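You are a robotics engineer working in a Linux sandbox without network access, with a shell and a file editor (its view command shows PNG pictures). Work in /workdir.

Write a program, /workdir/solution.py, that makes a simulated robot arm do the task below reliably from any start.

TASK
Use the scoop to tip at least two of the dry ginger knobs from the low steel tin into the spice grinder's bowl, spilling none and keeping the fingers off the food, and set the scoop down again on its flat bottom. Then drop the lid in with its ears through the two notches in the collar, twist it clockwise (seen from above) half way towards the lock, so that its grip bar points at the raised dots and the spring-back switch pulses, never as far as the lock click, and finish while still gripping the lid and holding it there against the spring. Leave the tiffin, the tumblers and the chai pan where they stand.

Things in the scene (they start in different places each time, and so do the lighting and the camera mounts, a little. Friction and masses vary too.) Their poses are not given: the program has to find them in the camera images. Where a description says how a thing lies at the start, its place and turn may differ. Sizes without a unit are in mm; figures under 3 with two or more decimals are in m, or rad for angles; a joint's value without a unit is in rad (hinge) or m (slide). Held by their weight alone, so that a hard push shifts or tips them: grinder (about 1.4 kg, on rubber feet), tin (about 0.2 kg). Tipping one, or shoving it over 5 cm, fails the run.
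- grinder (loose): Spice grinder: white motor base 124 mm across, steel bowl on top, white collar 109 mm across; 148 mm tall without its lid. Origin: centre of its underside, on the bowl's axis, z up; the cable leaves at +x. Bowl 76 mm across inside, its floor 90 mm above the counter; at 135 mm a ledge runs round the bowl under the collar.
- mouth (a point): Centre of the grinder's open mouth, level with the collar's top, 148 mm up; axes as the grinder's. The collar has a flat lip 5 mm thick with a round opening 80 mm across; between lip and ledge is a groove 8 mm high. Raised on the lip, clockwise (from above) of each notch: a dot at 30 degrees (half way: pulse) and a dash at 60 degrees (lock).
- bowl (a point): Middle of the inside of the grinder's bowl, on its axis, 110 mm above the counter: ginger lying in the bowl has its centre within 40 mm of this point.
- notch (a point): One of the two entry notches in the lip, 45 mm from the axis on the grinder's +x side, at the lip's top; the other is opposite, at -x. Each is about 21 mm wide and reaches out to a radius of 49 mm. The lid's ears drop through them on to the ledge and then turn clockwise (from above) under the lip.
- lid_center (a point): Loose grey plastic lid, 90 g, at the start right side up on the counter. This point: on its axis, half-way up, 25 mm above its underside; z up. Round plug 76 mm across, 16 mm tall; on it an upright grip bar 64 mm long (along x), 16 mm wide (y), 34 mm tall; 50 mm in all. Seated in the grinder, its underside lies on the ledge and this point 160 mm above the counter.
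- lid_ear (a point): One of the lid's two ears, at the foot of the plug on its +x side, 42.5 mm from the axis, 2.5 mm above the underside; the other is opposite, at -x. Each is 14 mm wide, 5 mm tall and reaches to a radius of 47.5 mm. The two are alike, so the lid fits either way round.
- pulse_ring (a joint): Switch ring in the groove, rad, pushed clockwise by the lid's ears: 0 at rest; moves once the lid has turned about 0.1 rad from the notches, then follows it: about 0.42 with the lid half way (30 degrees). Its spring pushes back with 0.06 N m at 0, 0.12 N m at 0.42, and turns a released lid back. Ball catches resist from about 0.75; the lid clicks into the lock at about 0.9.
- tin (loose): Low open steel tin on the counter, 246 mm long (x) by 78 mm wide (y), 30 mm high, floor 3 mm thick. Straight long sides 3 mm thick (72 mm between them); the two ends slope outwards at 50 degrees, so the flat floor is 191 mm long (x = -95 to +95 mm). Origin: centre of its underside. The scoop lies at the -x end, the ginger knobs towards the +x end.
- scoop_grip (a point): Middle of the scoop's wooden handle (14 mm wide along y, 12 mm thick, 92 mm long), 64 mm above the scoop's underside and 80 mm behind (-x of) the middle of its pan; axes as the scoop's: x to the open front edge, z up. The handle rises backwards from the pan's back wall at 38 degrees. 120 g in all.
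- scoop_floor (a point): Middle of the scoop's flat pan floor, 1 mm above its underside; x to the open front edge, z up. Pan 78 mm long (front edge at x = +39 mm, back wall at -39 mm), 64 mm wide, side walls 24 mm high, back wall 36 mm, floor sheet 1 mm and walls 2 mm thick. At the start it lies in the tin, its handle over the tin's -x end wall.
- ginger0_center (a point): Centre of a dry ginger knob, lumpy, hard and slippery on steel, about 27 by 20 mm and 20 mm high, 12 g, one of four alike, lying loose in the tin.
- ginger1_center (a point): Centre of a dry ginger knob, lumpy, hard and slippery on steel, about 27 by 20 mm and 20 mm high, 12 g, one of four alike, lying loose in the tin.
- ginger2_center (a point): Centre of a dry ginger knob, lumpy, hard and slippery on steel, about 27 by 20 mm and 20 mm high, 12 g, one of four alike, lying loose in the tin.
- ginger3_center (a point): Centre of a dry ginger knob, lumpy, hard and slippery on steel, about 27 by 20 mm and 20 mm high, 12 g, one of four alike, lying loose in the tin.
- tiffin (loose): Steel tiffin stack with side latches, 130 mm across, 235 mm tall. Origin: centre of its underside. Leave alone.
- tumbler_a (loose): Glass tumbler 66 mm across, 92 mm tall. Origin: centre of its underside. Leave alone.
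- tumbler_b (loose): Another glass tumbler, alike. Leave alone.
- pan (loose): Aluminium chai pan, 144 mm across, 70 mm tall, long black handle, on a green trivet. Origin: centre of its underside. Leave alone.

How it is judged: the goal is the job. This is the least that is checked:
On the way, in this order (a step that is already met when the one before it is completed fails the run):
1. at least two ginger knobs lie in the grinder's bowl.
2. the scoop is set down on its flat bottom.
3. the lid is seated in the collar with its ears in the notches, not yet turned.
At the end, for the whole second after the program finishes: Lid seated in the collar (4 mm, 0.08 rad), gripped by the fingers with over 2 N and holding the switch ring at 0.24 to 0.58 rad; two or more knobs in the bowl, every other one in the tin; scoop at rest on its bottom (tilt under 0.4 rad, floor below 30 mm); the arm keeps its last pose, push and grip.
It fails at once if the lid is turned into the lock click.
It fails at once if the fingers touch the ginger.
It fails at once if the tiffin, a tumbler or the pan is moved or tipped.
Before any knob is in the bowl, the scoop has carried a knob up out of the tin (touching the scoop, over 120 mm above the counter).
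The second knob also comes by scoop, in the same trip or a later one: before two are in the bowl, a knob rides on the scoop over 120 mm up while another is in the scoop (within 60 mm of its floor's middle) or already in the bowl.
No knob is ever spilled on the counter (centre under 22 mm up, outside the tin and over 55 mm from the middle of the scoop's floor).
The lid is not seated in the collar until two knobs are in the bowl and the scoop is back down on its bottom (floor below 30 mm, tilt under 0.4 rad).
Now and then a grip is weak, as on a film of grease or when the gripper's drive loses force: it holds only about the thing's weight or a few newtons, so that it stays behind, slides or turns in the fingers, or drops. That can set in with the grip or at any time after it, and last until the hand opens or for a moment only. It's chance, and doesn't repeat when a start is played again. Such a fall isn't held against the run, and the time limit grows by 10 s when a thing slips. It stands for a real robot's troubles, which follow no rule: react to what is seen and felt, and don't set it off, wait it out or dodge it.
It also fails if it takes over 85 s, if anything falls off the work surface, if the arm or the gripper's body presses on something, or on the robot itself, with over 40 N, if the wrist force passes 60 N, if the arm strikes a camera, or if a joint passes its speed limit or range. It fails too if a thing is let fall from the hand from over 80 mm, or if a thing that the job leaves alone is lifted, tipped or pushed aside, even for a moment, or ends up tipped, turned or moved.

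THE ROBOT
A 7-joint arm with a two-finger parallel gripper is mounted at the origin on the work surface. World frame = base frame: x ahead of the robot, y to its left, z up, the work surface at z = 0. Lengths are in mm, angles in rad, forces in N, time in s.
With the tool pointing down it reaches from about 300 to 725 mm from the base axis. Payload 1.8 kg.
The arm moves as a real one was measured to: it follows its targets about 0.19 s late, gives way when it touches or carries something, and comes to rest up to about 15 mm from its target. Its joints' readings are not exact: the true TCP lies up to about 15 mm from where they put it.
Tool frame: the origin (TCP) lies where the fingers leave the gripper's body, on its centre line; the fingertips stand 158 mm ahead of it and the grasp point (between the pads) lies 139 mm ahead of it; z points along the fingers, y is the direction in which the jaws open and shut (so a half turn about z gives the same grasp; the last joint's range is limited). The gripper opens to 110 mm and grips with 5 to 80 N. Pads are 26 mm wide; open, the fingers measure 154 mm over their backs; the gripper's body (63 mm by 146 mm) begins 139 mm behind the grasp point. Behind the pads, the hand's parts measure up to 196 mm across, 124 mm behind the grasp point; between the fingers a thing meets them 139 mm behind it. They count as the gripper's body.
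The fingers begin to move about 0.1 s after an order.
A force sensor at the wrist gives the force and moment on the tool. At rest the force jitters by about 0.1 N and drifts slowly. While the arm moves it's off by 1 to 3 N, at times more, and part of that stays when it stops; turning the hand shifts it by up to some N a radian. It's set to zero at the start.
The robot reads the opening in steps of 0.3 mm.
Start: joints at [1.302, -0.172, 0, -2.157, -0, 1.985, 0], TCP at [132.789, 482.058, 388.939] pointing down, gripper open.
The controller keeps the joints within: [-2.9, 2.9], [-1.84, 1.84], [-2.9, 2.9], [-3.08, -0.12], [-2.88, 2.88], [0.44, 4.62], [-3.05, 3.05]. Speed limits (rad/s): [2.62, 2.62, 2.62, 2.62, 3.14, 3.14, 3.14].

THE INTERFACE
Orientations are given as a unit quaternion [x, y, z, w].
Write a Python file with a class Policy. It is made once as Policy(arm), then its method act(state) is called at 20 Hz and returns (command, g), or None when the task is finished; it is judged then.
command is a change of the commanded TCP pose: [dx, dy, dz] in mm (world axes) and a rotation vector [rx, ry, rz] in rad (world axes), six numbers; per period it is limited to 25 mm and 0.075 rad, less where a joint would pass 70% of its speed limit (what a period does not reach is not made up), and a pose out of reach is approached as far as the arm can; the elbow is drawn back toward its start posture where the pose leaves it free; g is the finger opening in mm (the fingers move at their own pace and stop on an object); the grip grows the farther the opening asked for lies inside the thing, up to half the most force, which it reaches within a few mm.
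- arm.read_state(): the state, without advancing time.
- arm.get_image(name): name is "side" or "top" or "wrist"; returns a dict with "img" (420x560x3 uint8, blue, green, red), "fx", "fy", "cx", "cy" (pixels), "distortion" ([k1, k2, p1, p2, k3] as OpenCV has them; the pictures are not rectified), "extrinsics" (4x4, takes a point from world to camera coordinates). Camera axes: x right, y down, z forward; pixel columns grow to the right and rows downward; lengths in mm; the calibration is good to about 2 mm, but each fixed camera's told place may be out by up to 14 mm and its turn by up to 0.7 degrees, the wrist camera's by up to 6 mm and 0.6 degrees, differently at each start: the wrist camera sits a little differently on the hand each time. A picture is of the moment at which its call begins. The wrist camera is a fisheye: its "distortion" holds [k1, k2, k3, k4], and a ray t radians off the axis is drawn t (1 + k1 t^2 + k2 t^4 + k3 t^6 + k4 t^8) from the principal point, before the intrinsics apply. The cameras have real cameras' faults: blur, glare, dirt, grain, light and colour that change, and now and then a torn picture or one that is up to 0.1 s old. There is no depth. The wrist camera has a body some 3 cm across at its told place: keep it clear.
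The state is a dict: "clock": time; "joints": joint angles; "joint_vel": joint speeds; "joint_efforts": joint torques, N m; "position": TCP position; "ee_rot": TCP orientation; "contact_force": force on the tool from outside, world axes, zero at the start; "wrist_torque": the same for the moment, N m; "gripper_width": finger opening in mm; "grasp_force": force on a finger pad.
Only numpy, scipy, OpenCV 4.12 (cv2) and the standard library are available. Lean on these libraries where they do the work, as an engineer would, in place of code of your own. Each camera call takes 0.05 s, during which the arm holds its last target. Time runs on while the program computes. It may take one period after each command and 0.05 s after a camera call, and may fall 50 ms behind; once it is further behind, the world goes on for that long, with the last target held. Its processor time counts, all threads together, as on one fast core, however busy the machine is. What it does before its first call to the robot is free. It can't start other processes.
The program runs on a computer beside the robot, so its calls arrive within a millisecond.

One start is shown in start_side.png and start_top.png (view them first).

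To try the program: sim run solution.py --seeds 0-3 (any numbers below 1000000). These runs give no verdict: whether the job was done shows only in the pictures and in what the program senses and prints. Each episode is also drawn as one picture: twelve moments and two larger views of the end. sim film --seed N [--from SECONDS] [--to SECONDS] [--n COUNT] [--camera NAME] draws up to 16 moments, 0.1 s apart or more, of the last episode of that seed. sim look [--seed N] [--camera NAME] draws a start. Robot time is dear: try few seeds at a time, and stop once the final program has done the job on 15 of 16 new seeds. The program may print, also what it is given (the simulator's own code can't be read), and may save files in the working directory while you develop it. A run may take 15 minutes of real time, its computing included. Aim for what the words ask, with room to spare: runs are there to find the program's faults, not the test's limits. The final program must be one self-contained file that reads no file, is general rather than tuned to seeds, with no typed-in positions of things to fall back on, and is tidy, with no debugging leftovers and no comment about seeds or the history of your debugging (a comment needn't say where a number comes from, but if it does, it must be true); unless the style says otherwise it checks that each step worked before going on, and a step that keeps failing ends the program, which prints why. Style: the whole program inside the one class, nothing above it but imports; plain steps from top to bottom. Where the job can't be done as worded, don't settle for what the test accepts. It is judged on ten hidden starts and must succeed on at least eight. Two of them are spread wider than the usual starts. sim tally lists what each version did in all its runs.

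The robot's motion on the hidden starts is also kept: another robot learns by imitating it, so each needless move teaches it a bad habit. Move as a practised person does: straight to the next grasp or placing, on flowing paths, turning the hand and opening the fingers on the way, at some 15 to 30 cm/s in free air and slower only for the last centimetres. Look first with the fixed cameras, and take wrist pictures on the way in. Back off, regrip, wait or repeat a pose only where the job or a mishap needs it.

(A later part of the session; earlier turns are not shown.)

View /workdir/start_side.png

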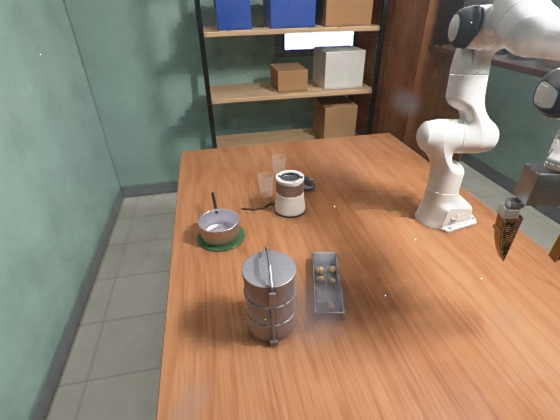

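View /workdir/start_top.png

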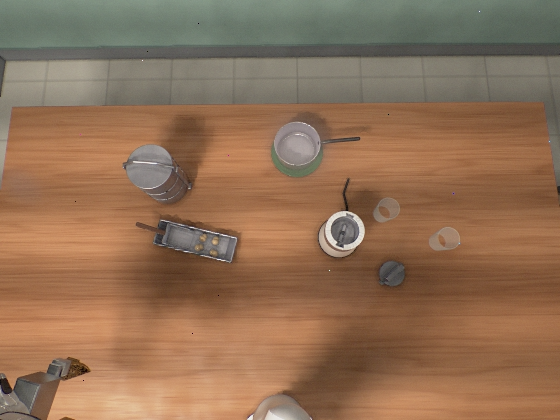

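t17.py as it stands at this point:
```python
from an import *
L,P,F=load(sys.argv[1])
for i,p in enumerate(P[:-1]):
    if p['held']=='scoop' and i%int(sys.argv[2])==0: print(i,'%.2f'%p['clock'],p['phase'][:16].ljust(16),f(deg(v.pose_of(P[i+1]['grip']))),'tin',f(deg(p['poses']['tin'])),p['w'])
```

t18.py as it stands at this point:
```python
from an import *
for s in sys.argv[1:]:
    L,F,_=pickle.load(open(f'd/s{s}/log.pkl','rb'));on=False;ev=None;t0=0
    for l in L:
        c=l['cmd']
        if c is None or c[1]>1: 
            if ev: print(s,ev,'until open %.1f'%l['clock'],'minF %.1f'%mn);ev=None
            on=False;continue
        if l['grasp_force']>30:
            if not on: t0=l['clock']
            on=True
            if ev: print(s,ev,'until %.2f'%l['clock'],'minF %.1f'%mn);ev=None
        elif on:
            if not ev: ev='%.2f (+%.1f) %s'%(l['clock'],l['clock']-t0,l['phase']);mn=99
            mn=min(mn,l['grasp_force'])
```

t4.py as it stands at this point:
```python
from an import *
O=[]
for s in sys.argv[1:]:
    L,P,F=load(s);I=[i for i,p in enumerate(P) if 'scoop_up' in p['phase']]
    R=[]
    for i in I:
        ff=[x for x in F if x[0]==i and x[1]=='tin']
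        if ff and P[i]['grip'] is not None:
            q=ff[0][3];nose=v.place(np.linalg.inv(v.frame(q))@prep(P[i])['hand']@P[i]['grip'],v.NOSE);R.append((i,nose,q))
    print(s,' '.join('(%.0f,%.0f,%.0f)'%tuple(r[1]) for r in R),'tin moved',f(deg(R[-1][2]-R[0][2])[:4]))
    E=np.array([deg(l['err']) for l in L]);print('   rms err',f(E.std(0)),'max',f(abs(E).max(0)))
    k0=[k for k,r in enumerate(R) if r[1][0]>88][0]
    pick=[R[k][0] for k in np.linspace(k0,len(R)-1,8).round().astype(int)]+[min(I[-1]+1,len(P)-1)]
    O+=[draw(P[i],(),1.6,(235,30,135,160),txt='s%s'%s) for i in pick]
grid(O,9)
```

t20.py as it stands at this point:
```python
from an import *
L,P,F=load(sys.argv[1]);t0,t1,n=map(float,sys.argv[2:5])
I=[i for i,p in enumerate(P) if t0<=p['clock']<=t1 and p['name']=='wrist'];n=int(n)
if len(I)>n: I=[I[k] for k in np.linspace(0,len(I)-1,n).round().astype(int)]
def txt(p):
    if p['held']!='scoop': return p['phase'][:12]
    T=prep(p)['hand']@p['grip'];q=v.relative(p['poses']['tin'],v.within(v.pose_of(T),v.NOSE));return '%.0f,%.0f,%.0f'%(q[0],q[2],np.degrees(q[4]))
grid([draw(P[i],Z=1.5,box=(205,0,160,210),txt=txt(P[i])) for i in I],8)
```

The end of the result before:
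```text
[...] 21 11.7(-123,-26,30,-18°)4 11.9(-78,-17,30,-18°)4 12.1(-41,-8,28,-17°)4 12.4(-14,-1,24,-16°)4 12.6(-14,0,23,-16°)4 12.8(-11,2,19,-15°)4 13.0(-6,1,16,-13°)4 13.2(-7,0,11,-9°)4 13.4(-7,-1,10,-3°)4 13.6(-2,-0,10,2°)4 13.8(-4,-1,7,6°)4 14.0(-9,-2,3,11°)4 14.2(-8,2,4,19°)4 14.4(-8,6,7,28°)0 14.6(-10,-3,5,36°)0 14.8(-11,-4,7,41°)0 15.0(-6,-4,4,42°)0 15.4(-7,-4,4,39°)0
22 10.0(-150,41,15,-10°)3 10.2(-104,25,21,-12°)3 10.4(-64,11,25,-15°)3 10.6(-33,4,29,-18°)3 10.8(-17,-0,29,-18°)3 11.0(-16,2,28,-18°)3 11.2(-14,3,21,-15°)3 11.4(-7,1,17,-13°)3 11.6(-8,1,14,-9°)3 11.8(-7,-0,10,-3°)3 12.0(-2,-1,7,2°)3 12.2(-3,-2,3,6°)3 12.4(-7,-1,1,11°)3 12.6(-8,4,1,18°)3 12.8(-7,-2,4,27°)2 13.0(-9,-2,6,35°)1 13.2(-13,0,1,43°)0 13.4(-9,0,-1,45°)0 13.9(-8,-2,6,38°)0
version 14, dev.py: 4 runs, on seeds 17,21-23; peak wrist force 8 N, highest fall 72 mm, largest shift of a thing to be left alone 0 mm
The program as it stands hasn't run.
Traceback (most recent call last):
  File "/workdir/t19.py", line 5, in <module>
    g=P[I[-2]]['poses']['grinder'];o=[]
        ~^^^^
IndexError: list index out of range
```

```bash
cd /workdir && python3 an.py log 23 4 19 6 | cut -c1-170; python3 an.py fits 23 14 19; python3 t20.py 23 4.5 18.2 48; python3 an.py fits 22 8.5 11
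```

View /workdir/m.png

```text
 4.03 grip_scoop/reach    593.3  375.6  149.4 -100.6   29.6    0.1 |e -1.5 -0.6  1.4 -0.1  0.4 -0.1 |t  0.2  1.3  2.4  0.2 |F -3.6 -0.8  0.5 -1.11  0.02 -0.10 |40.0 0.0
 4.43 grip_scoop/reach    591.6  375.8  116.7 -102.1   30.1   -0.2 |e  1.7 -0.4 -1.4  0.2  0.0  0.2 |t  0.6  0.9  1.9  0.2 |F -3.8 -0.8 -1.2 -1.15  0.11 -0.06 |40.0 0.0
 4.73 grip_scoop/reach    590.2  373.3   78.9 -101.2   29.6   -0.2 |e  3.1  2.5  5.4  0.2  0.5  0.3 |t  1.4  1.4  3.0  0.3 |F -2.9 -0.4 -0.3 -1.18  0.01 -0.12 |40.0 0.2
 5.03 grip_scoop/reach    591.5  375.0   69.4 -100.8   29.9   -0.3 |e  1.9  0.9  2.2  0.4  0.1  0.3 |t  2.3  2.1  4.0  0.4 |F -3.3 -0.3 -0.1 -1.17  0.12 -0.04 |40.0 0.0
 5.33 scoop_up            594.7  377.1   72.2 -100.8   30.5    0.1 |e -1.3 -1.3 -0.8  0.3 -0.5 -0.0 |t  2.1  1.6  4.0  0.3 |F -3.8 -0.6 -0.3 -1.18  0.24 -0.00 |11.7 39.4
 5.78 scoop_up            595.4  372.6   72.4  -99.8   31.1    0.0 |e -1.0 -5.3 -0.0  0.0 -0.5  0.1 |t  1.1 -1.4  4.0  0.3 |F -4.6  0.7  0.4 -0.84  0.21  0.02 |11.7 39.4
 6.18 scoop_up            595.4  333.6   74.0  -98.3   31.9   -0.2 |e -0.9  1.3  0.2 -0.1 -0.1  0.3 |t  0.7 -1.9  4.0  0.3 |F -4.0 -0.3  0.8 -0.75  0.35  0.07 |11.7 39.5
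 6.58 scoop_up            590.9  302.0   73.7  -98.3   31.9   -0.1 |e  0.5 -0.9  0.4 -0.2 -0.0  0.2 |t  0.6 -1.9  4.0  0.3 |F -4.4  0.4  0.4 -0.64  0.42  0.10 |11.7 39.5
 6.98 scoop_up            591.2  274.4   73.3  -99.0   31.8    0.0 |e -0.7  1.5  0.3 -0.1 -0.1  0.1 |t  0.5 -1.6  4.0  0.3 |F -4.1  0.7  0.1 -0.71  0.30  0.07 |11.7 39.5
 7.38 scoop_up            590.4  269.3   71.3  -99.1   30.0   -0.2 |e  2.1  2.1  0.4 -0.2 -0.2  0.3 |t  0.8 -1.2  3.9  0.1 |F -3.3  0.0 -0.5 -0.96  0.09  0.00 |11.7 39.6
 7.73 scoop_up            590.9  271.8   68.3  -99.0   24.2    0.2 |e  2.9 -0.8 -1.1 -0.3 -0.0 -0.1 |t  2.4 -0.9  3.4  0.1 |F -3.3 -0.3 -0.3 -0.97  0.04 -0.06 |11.7 39.5
 8.13 scoop_up            594.6  275.3   66.8  -99.5   22.7    0.2 |e  1.3  5.7 -0.2  0.2  0.2 -0.1 |t  3.2  0.3  3.1  0.0 |F -5.1 -3.1  1.2 -1.35  0.63 -0.01 |11.7 39.7
 8.53 scoop_up            599.1  299.6   66.5  -99.0   21.6    0.4 |e  0.6  1.4 -0.1 -0.1  0.2 -0.3 |t  3.5  1.8  3.1  0.2 |F -3.7 -1.1  0.3 -1.11  0.29 -0.07 |11.7 39.7
 9.03 scoop_up            599.5  307.8   69.4  -98.5   25.6   -0.1 |e  1.7 -3.9  0.5 -0.0 -0.0  0.3 |t  4.6  1.8  3.1  0.2 |F -3.7 -0.1 -1.4 -0.97  0.30 -0.03 |11.7 39.7
 9.43 scoop_up            602.2  302.2   72.0  -98.5   31.1   -0.2 |e -1.6 -2.2  1.9  0.2  0.0  0.3 |t  4.3  1.4  3.1  0.2 |F -4.5  0.6  0.1 -0.64  0.44  0.10 |11.7 39.7
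 9.83 scoop_up            601.2  278.3   72.1  -97.8   31.3    0.0 |e -2.5 -2.5  1.2  0.0 -0.1  0.1 |t  2.8 -0.8  3.1  0.2 |F -4.3  0.5  0.3 -0.68  0.36  0.09 |11.7 39.7
10.23 scoop_up            601.7  271.3   70.6  -97.7   28.2   -0.0 |e -0.4  0.1 -0.2 -0.2 -0.2  0.2 |t  1.7 -0.5  3.3 -0.0 |F -2.2 -0.1 -0.9 -1.08 -0.04 -0.08 |11.7 39.7
10.63 scoop_up            601.7  273.9   67.8  -97.7   23.5    0.3 |e  2.7 -3.1 -1.4 -0.2 -0.3 -0.2 |t  3.3 -1.9  2.5 -0.1 |F -3.9  0.5 -0.3 -0.49  0.13 -0.00 |11.7 39.7
11.03 scoop_up            607.4  281.9   66.3  -98.3   21.8    0.4 |e  0.3  7.2 -0.1  0.3  0.4 -0.2 |t  3.5  0.3  2.3 -0.0 |F -4.8 -2.4  0.4 -1.36  0.42 -0.02 |11.7 39.7
11.48 scoop_up            609.7  300.2   66.0  -97.7   21.4    0.5 |e  0.7  1.1  0.4  0.0  0.4 -0.3 |t  4.0  1.0  2.3 -0.0 |F -5.1 -1.5  0.9 -0.95  0.55 -0.02 |11.7 39.7
11.83 scoop_up            609.7  302.9   69.7  -97.4   27.5   -0.3 |e  1.3 -0.8  1.7  0.0  0.3  0.4 |t  4.5  0.7  2.3 -0.0 |F -4.7 -1.1  0.5 -1.17  0.59  0.05 |11.7 39.7
12.23 scoop_up            611.5  296.9   71.8  -97.2   30.9   -0.1 |e -1.6 -4.8  2.1  0.0  0.1  0.2 |t  3.9  0.4  2.3 -0.0 |F -5.0  1.9  0.4 -0.56  0.40  0.10 |11.7 39.7
12.68 scoop_up            612.9  270.6   71.8  -96.9   31.1   -0.0 |e -3.3  0.1  1.0  0.3 -0.3  0.2 |t  1.8 -1.1  2.4 -0.1 |F -3.6 -0.3  0.4 -0.78  0.21  0.04 |11.7 39.7
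13.08 scoop_up            612.7  271.8   68.8  -96.7   25.3    0.1 |e  0.9 -2.2 -0.7 -0.3 -0.0  0.0 |t  1.8 -1.6  2.4 -0.2 |F -3.0  0.5 -0.6 -0.80 -0.07 -0.06 |11.7 39.7
13.48 scoop_up            614.8  271.2   67.4  -97.3   23.1    0.3 |e  1.4  2.4 -0.7  0.1 -0.1 -0.1 |t  2.9 -2.5  1.9 -0.3 |F -5.1 -1.2  0.3 -0.80  0.55  0.05 |11.7 39.7
13.88 scoop_up            618.8  291.5   66.0  -97.2   21.5    0.5 |e  0.5  4.7  0.0  0.1  0.3 -0.3 |t  3.3 -0.2  1.9 -0.1 |F -3.9 -3.0  0.9 -1.22  0.26 -0.10 |11.7 39.7
14.28 scoop_up            619.3  298.5   66.2  -96.8   21.0    0.0 |e  1.5  2.1 -0.2  0.1 -0.4  0.1 |t  4.0  0.6  2.0 -0.2 |F -4.2 -0.8 -0.1 -0.29  0.15 -0.05 |11.7 39.7
14.68 enter_tin           619.9  307.8   60.5  -96.5   10.6   -0.5 |e  1.8 -2.2  2.7 -0.1 -0.1  0.6 |t  4.6  1.0  2.4 -0.2 |F -4.0 -0.8 -1.7 -0.30  0.00 -0.10 |11.7 39.7
15.03 enter_tin           621.3  311.0   68.2  -96.2    6.8    0.1 |e  0.3 -4.5  7.2 -0.3  0.0 -0.1 |t  5.2 -1.0  4.9 -0.2 |F -5.0 -0.7 -3.5 -0.06  0.25 -0.10 |11.7 39.8
15.43 enter_tin           628.5  302.9  124.1  -96.6   11.0    0.1 |e -7.9  5.0 -2.2  0.1  0.6 -0.6 |t  3.8  0.0  5.5 -0.0 |F -3.5 -1.6  0.6 -0.63 -0.39 -0.11 |11.7 39.7
15.78 enter_tin           624.3  339.3  145.2  -96.3   23.2   -0.6 |e -0.0  0.7  2.2 -0.3  0.6  0.3 |t  3.7 -0.0  5.3 -0.0 |F -4.1 -1.3 -1.1 -1.31 -0.01 -0.07 |11.7 39.7
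16.13 enter_tin           628.8  379.2  164.3  -96.2   40.7   -0.2 |e  1.0  3.5  1.8 -0.1  0.4  0.2 |t  3.7 -0.1  5.4 -0.1 |F -3.0 -2.2 -1.7 -2.02  0.09 -0.06 |11.7 39.7
16.53 enter_tin           632.8  395.5  165.5  -96.4   51.7    0.4 |e -1.1  0.7  4.4  0.1  1.0 -0.2 |t  3.6  0.2  6.0  0.1 |F -2.9 -0.6 -2.1 -2.28  0.13 -0.12 |11.7 39.7
56 14.08 scoop_up               handle     615.2   305.0    69.0   -97.0    -9.0     0.5  0.62  |  -0.3  -0.7  -0.0   0.0  -0.0
56 14.08 scoop_up               tin        610.7   252.6     9.8   263.4    -0.9     0.2  0.98  |   0.2  -0.0   0.3   0.1  -0.0
57 14.28 scoop_up               handle     615.0   305.1    69.3   -96.8    -9.5     0.0  0.67  |  -0.3  -0.3  -0.0   0.0   0.0
57 14.28 scoop_up               tin        610.7   252.7    10.0   263.5    -0.9     0.2  0.98  |   0.0   0.0   0.2   0.0  -0.0
58 14.48 scoop_up               handle     615.4   307.6    67.0   -96.4   -14.0    -0.7  0.69  |  -0.3  -0.2  -0.0   0.0   0.0
58 14.48 scoop_up               tin        611.1   252.6    10.1   263.6    -0.9     0.2  1.00  |   0.3  -0.0   0.1   0.1  -0.0
59 14.68 enter_tin              handle     615.8   315.1    62.5   -96.2   -19.9    -0.5  0.68  |  -0.1   0.0  -0.0  -0.0   0.0
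60 15.03 enter_tin              handle     617.0   318.2    69.6   -96.2   -23.7     0.1  0.69  |  -0.3  -0.1  -0.0  -0.0   0.0
61 15.23 enter_tin              handle     621.7   309.0    95.9   -96.6   -22.4     0.0  0.69  |  -0.2  -0.2  -0.0  -0.0   0.0
62 15.58 enter_tin              handle     621.5   325.0   141.0   -96.1   -14.7    -0.4  0.69  |  -0.2  -0.2  -0.0   0.0   0.0
63 15.93 enter_tin              handle     621.9   369.3   158.1   -95.9     1.3    -0.6  0.64  |  -0.0  -0.3  -0.0   0.0   0.0
64 16.13 enter_tin              handle     624.2   384.4   169.4   -96.1    10.2    -0.1  0.67  |  -0.4  -0.2  -0.0   0.0   0.0
64 16.13 enter_tin              tin        611.1   252.6    10.1   263.6    -0.9     0.2  0.00  |   0.0   0.0   0.0   0.0   0.0
65 16.33 enter_tin              handle     626.8   396.9   175.4   -96.3    16.8     0.2  0.62  |  -0.5  -0.4  -0.0   0.0   0.0
65 16.33 enter_tin              tin        611.1   252.6    10.1   263.6    -0.9     0.2  0.00  |   0.0   0.0   0.0   0.0   0.0
66 16.53 enter_tin              handle     627.9   399.2   171.4   -96.6    21.2     0.3  0.68  |  -0.5  -0.6  -0.0   0.0   0.0
66 16.53 enter_tin              tin        611.1   252.6    10.1   263.6    -0.9     0.2  0.00  |   0.0   0.0   0.0   0.0   0.0
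67 16.73 enter_tin              handle     626.0   392.3   167.2   -96.4    26.2    -0.1  0.54  |  -0.6  -0.7  -0.0   0.0   0.0
67 16.73 enter_tin              tin        611.1   252.6    10.1   263.6    -0.9     0.2  0.00  |   0.0   0.0   0.0   0.0   0.0
30  8.64 scoop_up               handle     478.8   255.1    63.3   -79.3   -13.9    -0.3  0.66  |  -1.4  -0.1  -0.0  -0.0   0.0
30  8.64 scoop_up               tin        490.0   199.2     5.5   281.0     0.4     0.2  1.00  |   0.2   0.2  -0.2   0.1   0.1
31  8.84 pour                   handle     475.9   262.2    56.2   -78.9   -20.0    -0.3  0.66  |  -1.4  -0.1  -0.0  -0.0   0.0
32  9.19 pour                   handle     477.4   261.3    65.7   -78.9   -23.1     0.1  0.69  |  -1.5   0.1  -0.0  -0.0   0.0
33  9.44 pour                   handle     484.7   254.8   115.4   -79.2   -22.2     0.6  0.66  |  -1.2  -0.4   0.0  -0.0  -0.0
34  9.79 pour                   scoop      481.5   238.3   188.3   -78.6   -10.7     0.8  0.85  |   0.2  -0.2  -0.8   0.2  -1.3
35 10.04 pour                   scoop      474.6   191.9   213.2   -78.9    -9.6     0.6  0.85  |  -0.0   0.2  -0.5   0.2  -0.9
35 10.04 pour                   grinder    488.8   -88.5     6.7     7.0    -0.0     0.0  0.57  |   0.3  -2.7  -2.8  -1.0  -0.0
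36 10.24 pour                   scoop      467.8   144.5   211.2   -78.9   -12.2     0.2  0.75  |  -0.2   0.3  -0.6   0.3  -1.1
36 10.24 pour                   grinder    488.3   -89.3     5.2     7.3    -0.0    -0.0  0.54  |  -0.5  -0.8  -1.5   0.3  -0.0
37 10.44 pour                   scoop      461.6   104.5   207.4   -79.0   -15.4    -0.0  0.64  |  -0.2   0.5  -0.2   0.3  -0.8
37 10.44 pour                   grinder    488.4   -89.7     4.1     7.7    -0.0    -0.0  0.64  |   0.1  -0.4  -1.0   0.3  -0.0
38 10.64 pour                   scoop      460.6    74.3   204.7   -78.9   -17.8    -0.1  0.67  |   0.1   1.9  -0.6   0.5  -1.1
38 10.64 pour                   grinder    488.6   -89.0     3.4     8.1    -0.0    -0.0  0.57  |   0.2   0.7  -0.7   0.4  -0.0
40 10.84 pour                   scoop      461.3    58.0   203.2   -79.6   -18.3     0.2  0.70  |   0.0   2.4  -1.1   0.4  -1.3
40 10.84 pour                   grinder    488.6   -89.2     2.5     8.5    -0.0    -0.0  0.65  |  -0.0  -0.2  -0.9   0.4  -0.0
Traceback (most recent call last):
  File "/workdir/t20.py", line 8, in <module>
    grid([draw(P[i],Z=1.5,box=(205,0,160,210),txt=txt(P[i])) for i in I],8)
                                                  ~~~^^^^^^
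  File "/workdir/t20.py", line 7, in txt
    T=prep(p)['hand']@p['grip'];q=v.relative(p['poses']['tin'],v.within(v.pose_of(T),v.NOSE));return '%.0f,%.0f,%.0f'%(q[0],q[2],np.degrees(q[4]))
      ~~~~~~~~~~~~~~~^~~~~~~~~~
ValueError: matmul: Input operand 1 does not have enough dimensions (has 0, gufunc core with signature (n?,k),(k,m?)->(n?,m?) requires 1)
```

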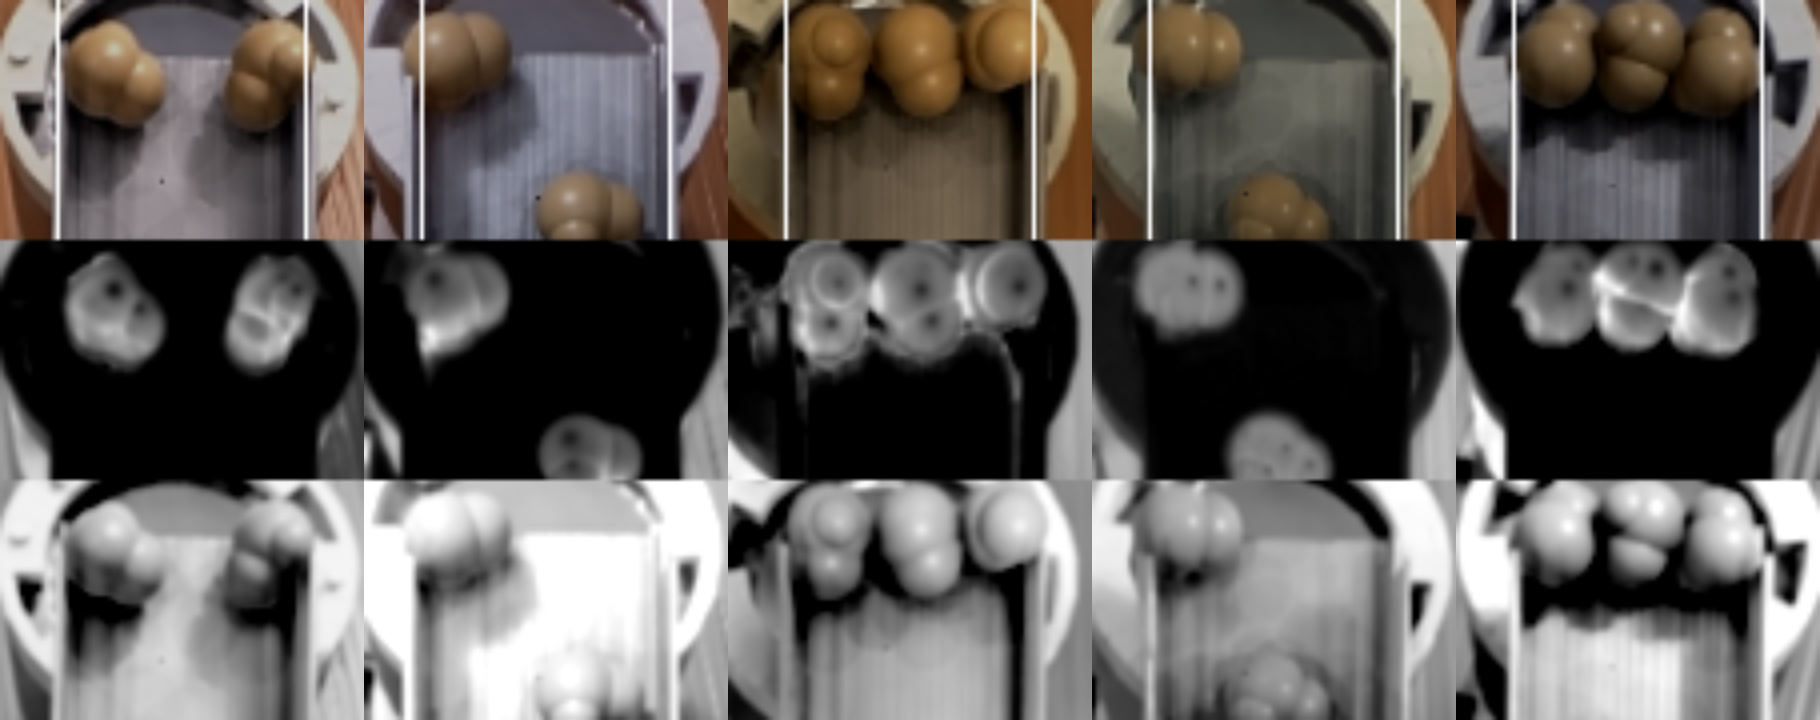

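```bash
cd /workdir && sed -i "s/if p\['held'\]!='scoop'/if p['held']!='scoop' or p['grip'] is None/; s/Z=1.5,box=(205,0,160,210)/Z=1.2,box=(185,0,200,230)/" t20.py; python3 t20.py 23 5.5 17 32; cp m.png a.png; python3 t20.py 22 5 11 16; python3 -c "
import cv2,numpy as np
cv2.imwrite('m.png',np.vstack([cv2.imread(x+'.png') for x in 'am']))"; python3 t17.py 22 2 | head -24; python3 t18.py 21 22 23 17;python3 t17.py 23 4;  python3 t4.py 23 21 | cut -c1-900
```

```bash
cd /workdir && python3 t20.py 23 5.5 17 32; cp m.png a.png; python3 t20.py 22 5 11 16; python3 -c "
import cv2,numpy as np
cv2.imwrite('n.png',np.vstack([cv2.imread(x+'.png') for x in 'am']))"
```

View /workdir/n.png

```text
10 4.84 grip_scoop/close    0.7    1.2   -0.2   -0.0   15.2    0.0 tin  491.3  203.0    8.9  281.4    0.2    0.0 11.696
12 5.14 scoop_up            0.7    1.2   -0.1   -0.0   15.2    0.0 tin  489.8  204.7    6.5  281.5    0.3    0.0 11.696
14 5.54 scoop_up            0.7   -0.1   -0.2   -0.0   15.2    0.0 tin  489.9  203.9    6.7  281.5    0.3    0.0 11.696
16 5.94 scoop_up            0.5   -0.2   -0.1   -0.0   15.2    0.0 tin  489.6  203.8    6.9  281.5    0.3    0.0 11.696
18 6.34 scoop_up            0.5   -0.2   -0.1   -0.0   15.2    0.0 tin  490.1  201.5    6.2  281.4    0.2    0.0 11.696
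20 6.79 scoop_up            0.4   -0.2   -0.1   -0.0   15.2    0.0 tin  489.5  202.5    6.9  281.6    0.2    0.1 11.696
22 7.24 scoop_up            0.6   -0.2   -0.1   -0.0   15.2    0.0 tin  489.6  199.0    6.6  280.8    0.1    0.1 11.696
24 7.64 scoop_up            0.6   -0.2   -0.1   -0.0   15.2    0.0 tin  489.6  199.3    6.2  280.9    0.1    0.1 11.696
26 8.04 scoop_up            0.7   -0.2   -0.2   -0.0   15.2    0.0 tin  489.6  200.2    5.8  280.9    0.2    0.1 11.696
28 8.24 scoop_up            0.7   -0.2   -0.2   -0.0   15.2    0.0 tin  489.7  200.2    5.6  280.9    0.3    0.1 11.696
30 8.64 scoop_up            0.6   -0.2   -0.1   -0.0   15.2    0.0 tin  489.8  199.0    5.7  280.9    0.3    0.1 11.696
32 9.19 pour                0.4   -0.3    0.1   -0.0   15.2    0.0 tin  490.0  199.2    5.5  281.0    0.4    0.2 11.696
34 9.79 pour                0.6   -0.0   -1.2    0.2   24.4    0.2 tin  490.0  199.2    5.5  281.0    0.4    0.2 11.152000000000001
36 10.24 pour                0.2   -0.2   -0.6    0.3   24.6    0.3 tin  490.0  199.2    5.5  281.0    0.4    0.2 11.152000000000001
38 10.64 pour               -1.0    0.3    0.4    0.5   24.6    0.4 tin  490.0  199.2    5.5  281.0    0.4    0.2 11.152000000000001
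40 10.84 pour               -1.6    0.3    0.4    0.4   24.4    0.4 tin  490.0  199.2    5.5  281.0    0.4    0.2 11.152000000000001
42 11.24 pour               -1.8    1.1    0.8    0.0   24.4    0.1 tin  490.0  199.2    5.5  281.0    0.4    0.2 11.152000000000001
44 11.64 pour               -1.9    1.1    1.0    0.1   24.3    0.1 tin  490.0  199.2    5.5  281.0    0.4    0.2 11.152000000000001
46 12.04 pour               -1.9    1.2    0.8   -0.0   24.2    0.0 tin  490.0  199.2    5.5  281.0    0.4    0.2 11.152000000000001
48 12.44 pour               -2.2    1.1    0.3   -0.1   23.9    0.0 tin  490.0  199.2    5.5  281.0    0.4    0.2 11.152000000000001
50 12.84 pour               -1.7    1.3   -0.1   -0.1   24.3    0.0 tin  490.0  199.2    5.5  281.0    0.4    0.2 11.152000000000001
52 13.24 pour                0.6    1.4   -0.9   -0.0   27.7    0.1 tin  490.0  199.2    5.5  281.0    0.4    0.2 11.152000000000001
54 13.54 pour                0.5    1.4   -0.9   -0.1   27.7    0.1 tin  490.0  199.2    5.5  281.0    0.4    0.2 11.152000000000001
56 13.89 pour                0.5    1.4   -0.9   -0.1   27.7    0.1 tin  490.0  199.2    5.5  281.0    0.4    0.2 11.152000000000001
21 8.14 (+2.2) scoop_up until 8.49 minF 10.5
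22 9.69 (+4.9) pour until 9.74 minF 29.8
12 5.63 scoop_up           -7.4   -4.7    0.4    0.1  -30.5   -0.0 tin  578.6  256.8    9.8  261.6   -0.0    0.1 11.696
16 6.43 scoop_up           -6.3   -4.9    1.1    0.1  -30.5   -0.0 tin  582.5  256.1    9.0  260.9   -0.2    0.2 11.696
20 7.28 scoop_up           -6.5   -4.9    1.0    0.1  -30.5   -0.0 tin  586.6  255.4    8.1  260.8   -0.5    0.2 11.696
24 8.13 scoop_up           -6.1   -5.0    1.0    0.1  -30.5   -0.0 tin  587.5  255.7    9.4  260.9   -0.7    0.2 11.696
28 8.73 scoop_up           -6.3   -5.0    0.9    0.1  -30.5   -0.0 tin  588.9  255.5    9.9  261.5   -0.8    0.2 11.696
32 9.53 scoop_up           -6.1   -5.0    1.2    0.1  -30.5   -0.0 tin  591.2  255.1    8.6  262.4   -0.8    0.2 11.696
36 10.28 scoop_up           -6.8   -4.9    0.8    0.1  -30.5   -0.0 tin  597.1  254.2    7.8  262.1   -0.8    0.2 11.696
40 11.08 scoop_up           -6.3   -5.0    0.9    0.1  -30.5   -0.0 tin  598.6  254.1    9.1  262.0   -0.9    0.2 11.696
44 11.83 scoop_up           -6.1   -5.0    1.1    0.1  -30.5   -0.0 tin  600.1  253.9    9.8  262.7   -1.0    0.2 11.696
48 12.58 scoop_up           -6.2   -5.0    1.1    0.1  -30.5   -0.0 tin  604.7  253.3    8.2  263.1   -0.8    0.2 11.696
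52 13.38 scoop_up           -6.3   -5.0    1.0    0.1  -30.5   -0.0 tin  609.1  252.8    9.1  262.8   -0.8    0.2 11.696
56 14.08 scoop_up           -6.4   -5.1    0.9    0.1  -30.5   -0.0 tin  610.5  252.7    9.5  263.4   -0.9    0.2 11.696
60 15.03 enter_tin          -6.9   -5.1    0.7    0.1  -30.5   -0.0 tin  611.1  252.6   10.1  263.6   -0.9    0.2 11.696
64 16.13 enter_tin          -6.8   -5.1    0.8    0.1  -30.5   -0.0 tin  611.1  252.6   10.1  263.6   -0.9    0.2 11.696
23 (-9,-11,2) (-8,-10,3) (-2,-6,2) (17,-2,2) (37,-2,2) (54,-2,2) (70,-2,2) (85,-2,2) (95,-3,2) (95,-3,2) (102,-3,6) (103,-3,11) (103,-3,12) (100,-2,12) (90,-3,13) (77,-2,14) (75,-2,14) (73,-2,13) (64,-2,5) (65,-2,2) (67,-2,2) (81,-2,1) (92,-2,2) (97,-3,2) (100,-3,7) (100,-3,11) (100,-3,12) (99,-2,12) (90,-2,13) (75,-2,14) (74,-2,13) (67,-2,6) (68,-2,2) (69,-2,2) (81,-2,1) (92,-2,1) (96,-2,2) (98,-3,6) (100,-3,11) (102,-3,12) (101,-2,12) (90,-2,13) (75,-2,13) (76,-2,15) (76,-2,22) tin moved   32.5   -4.1    0.4    2.0
   rms err    1.8    2.8    1.7    0.2    0.3    0.2 max    7.9    8.4    7.4    0.8    1.0    0.9
21 (-6,2,3) (-6,2,3) (3,1,3) (24,2,3) (40,1,4) (54,0,3) (71,-0,4) (84,0,4) (94,2,4) (97,3,4) (102,1,9) (103,0,14) (102,0,14) (100,-0,15) (89,0,16) (77,-1,16) (77,-1,18) (74,1,24) tin moved   -0.1   -2.7   -0.7   -0.1
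   rms err    2.0    2.3    3.0    0.3    0.3    0.3 max    7.7   11.9   10.7    1.6    1.4    1.0
```

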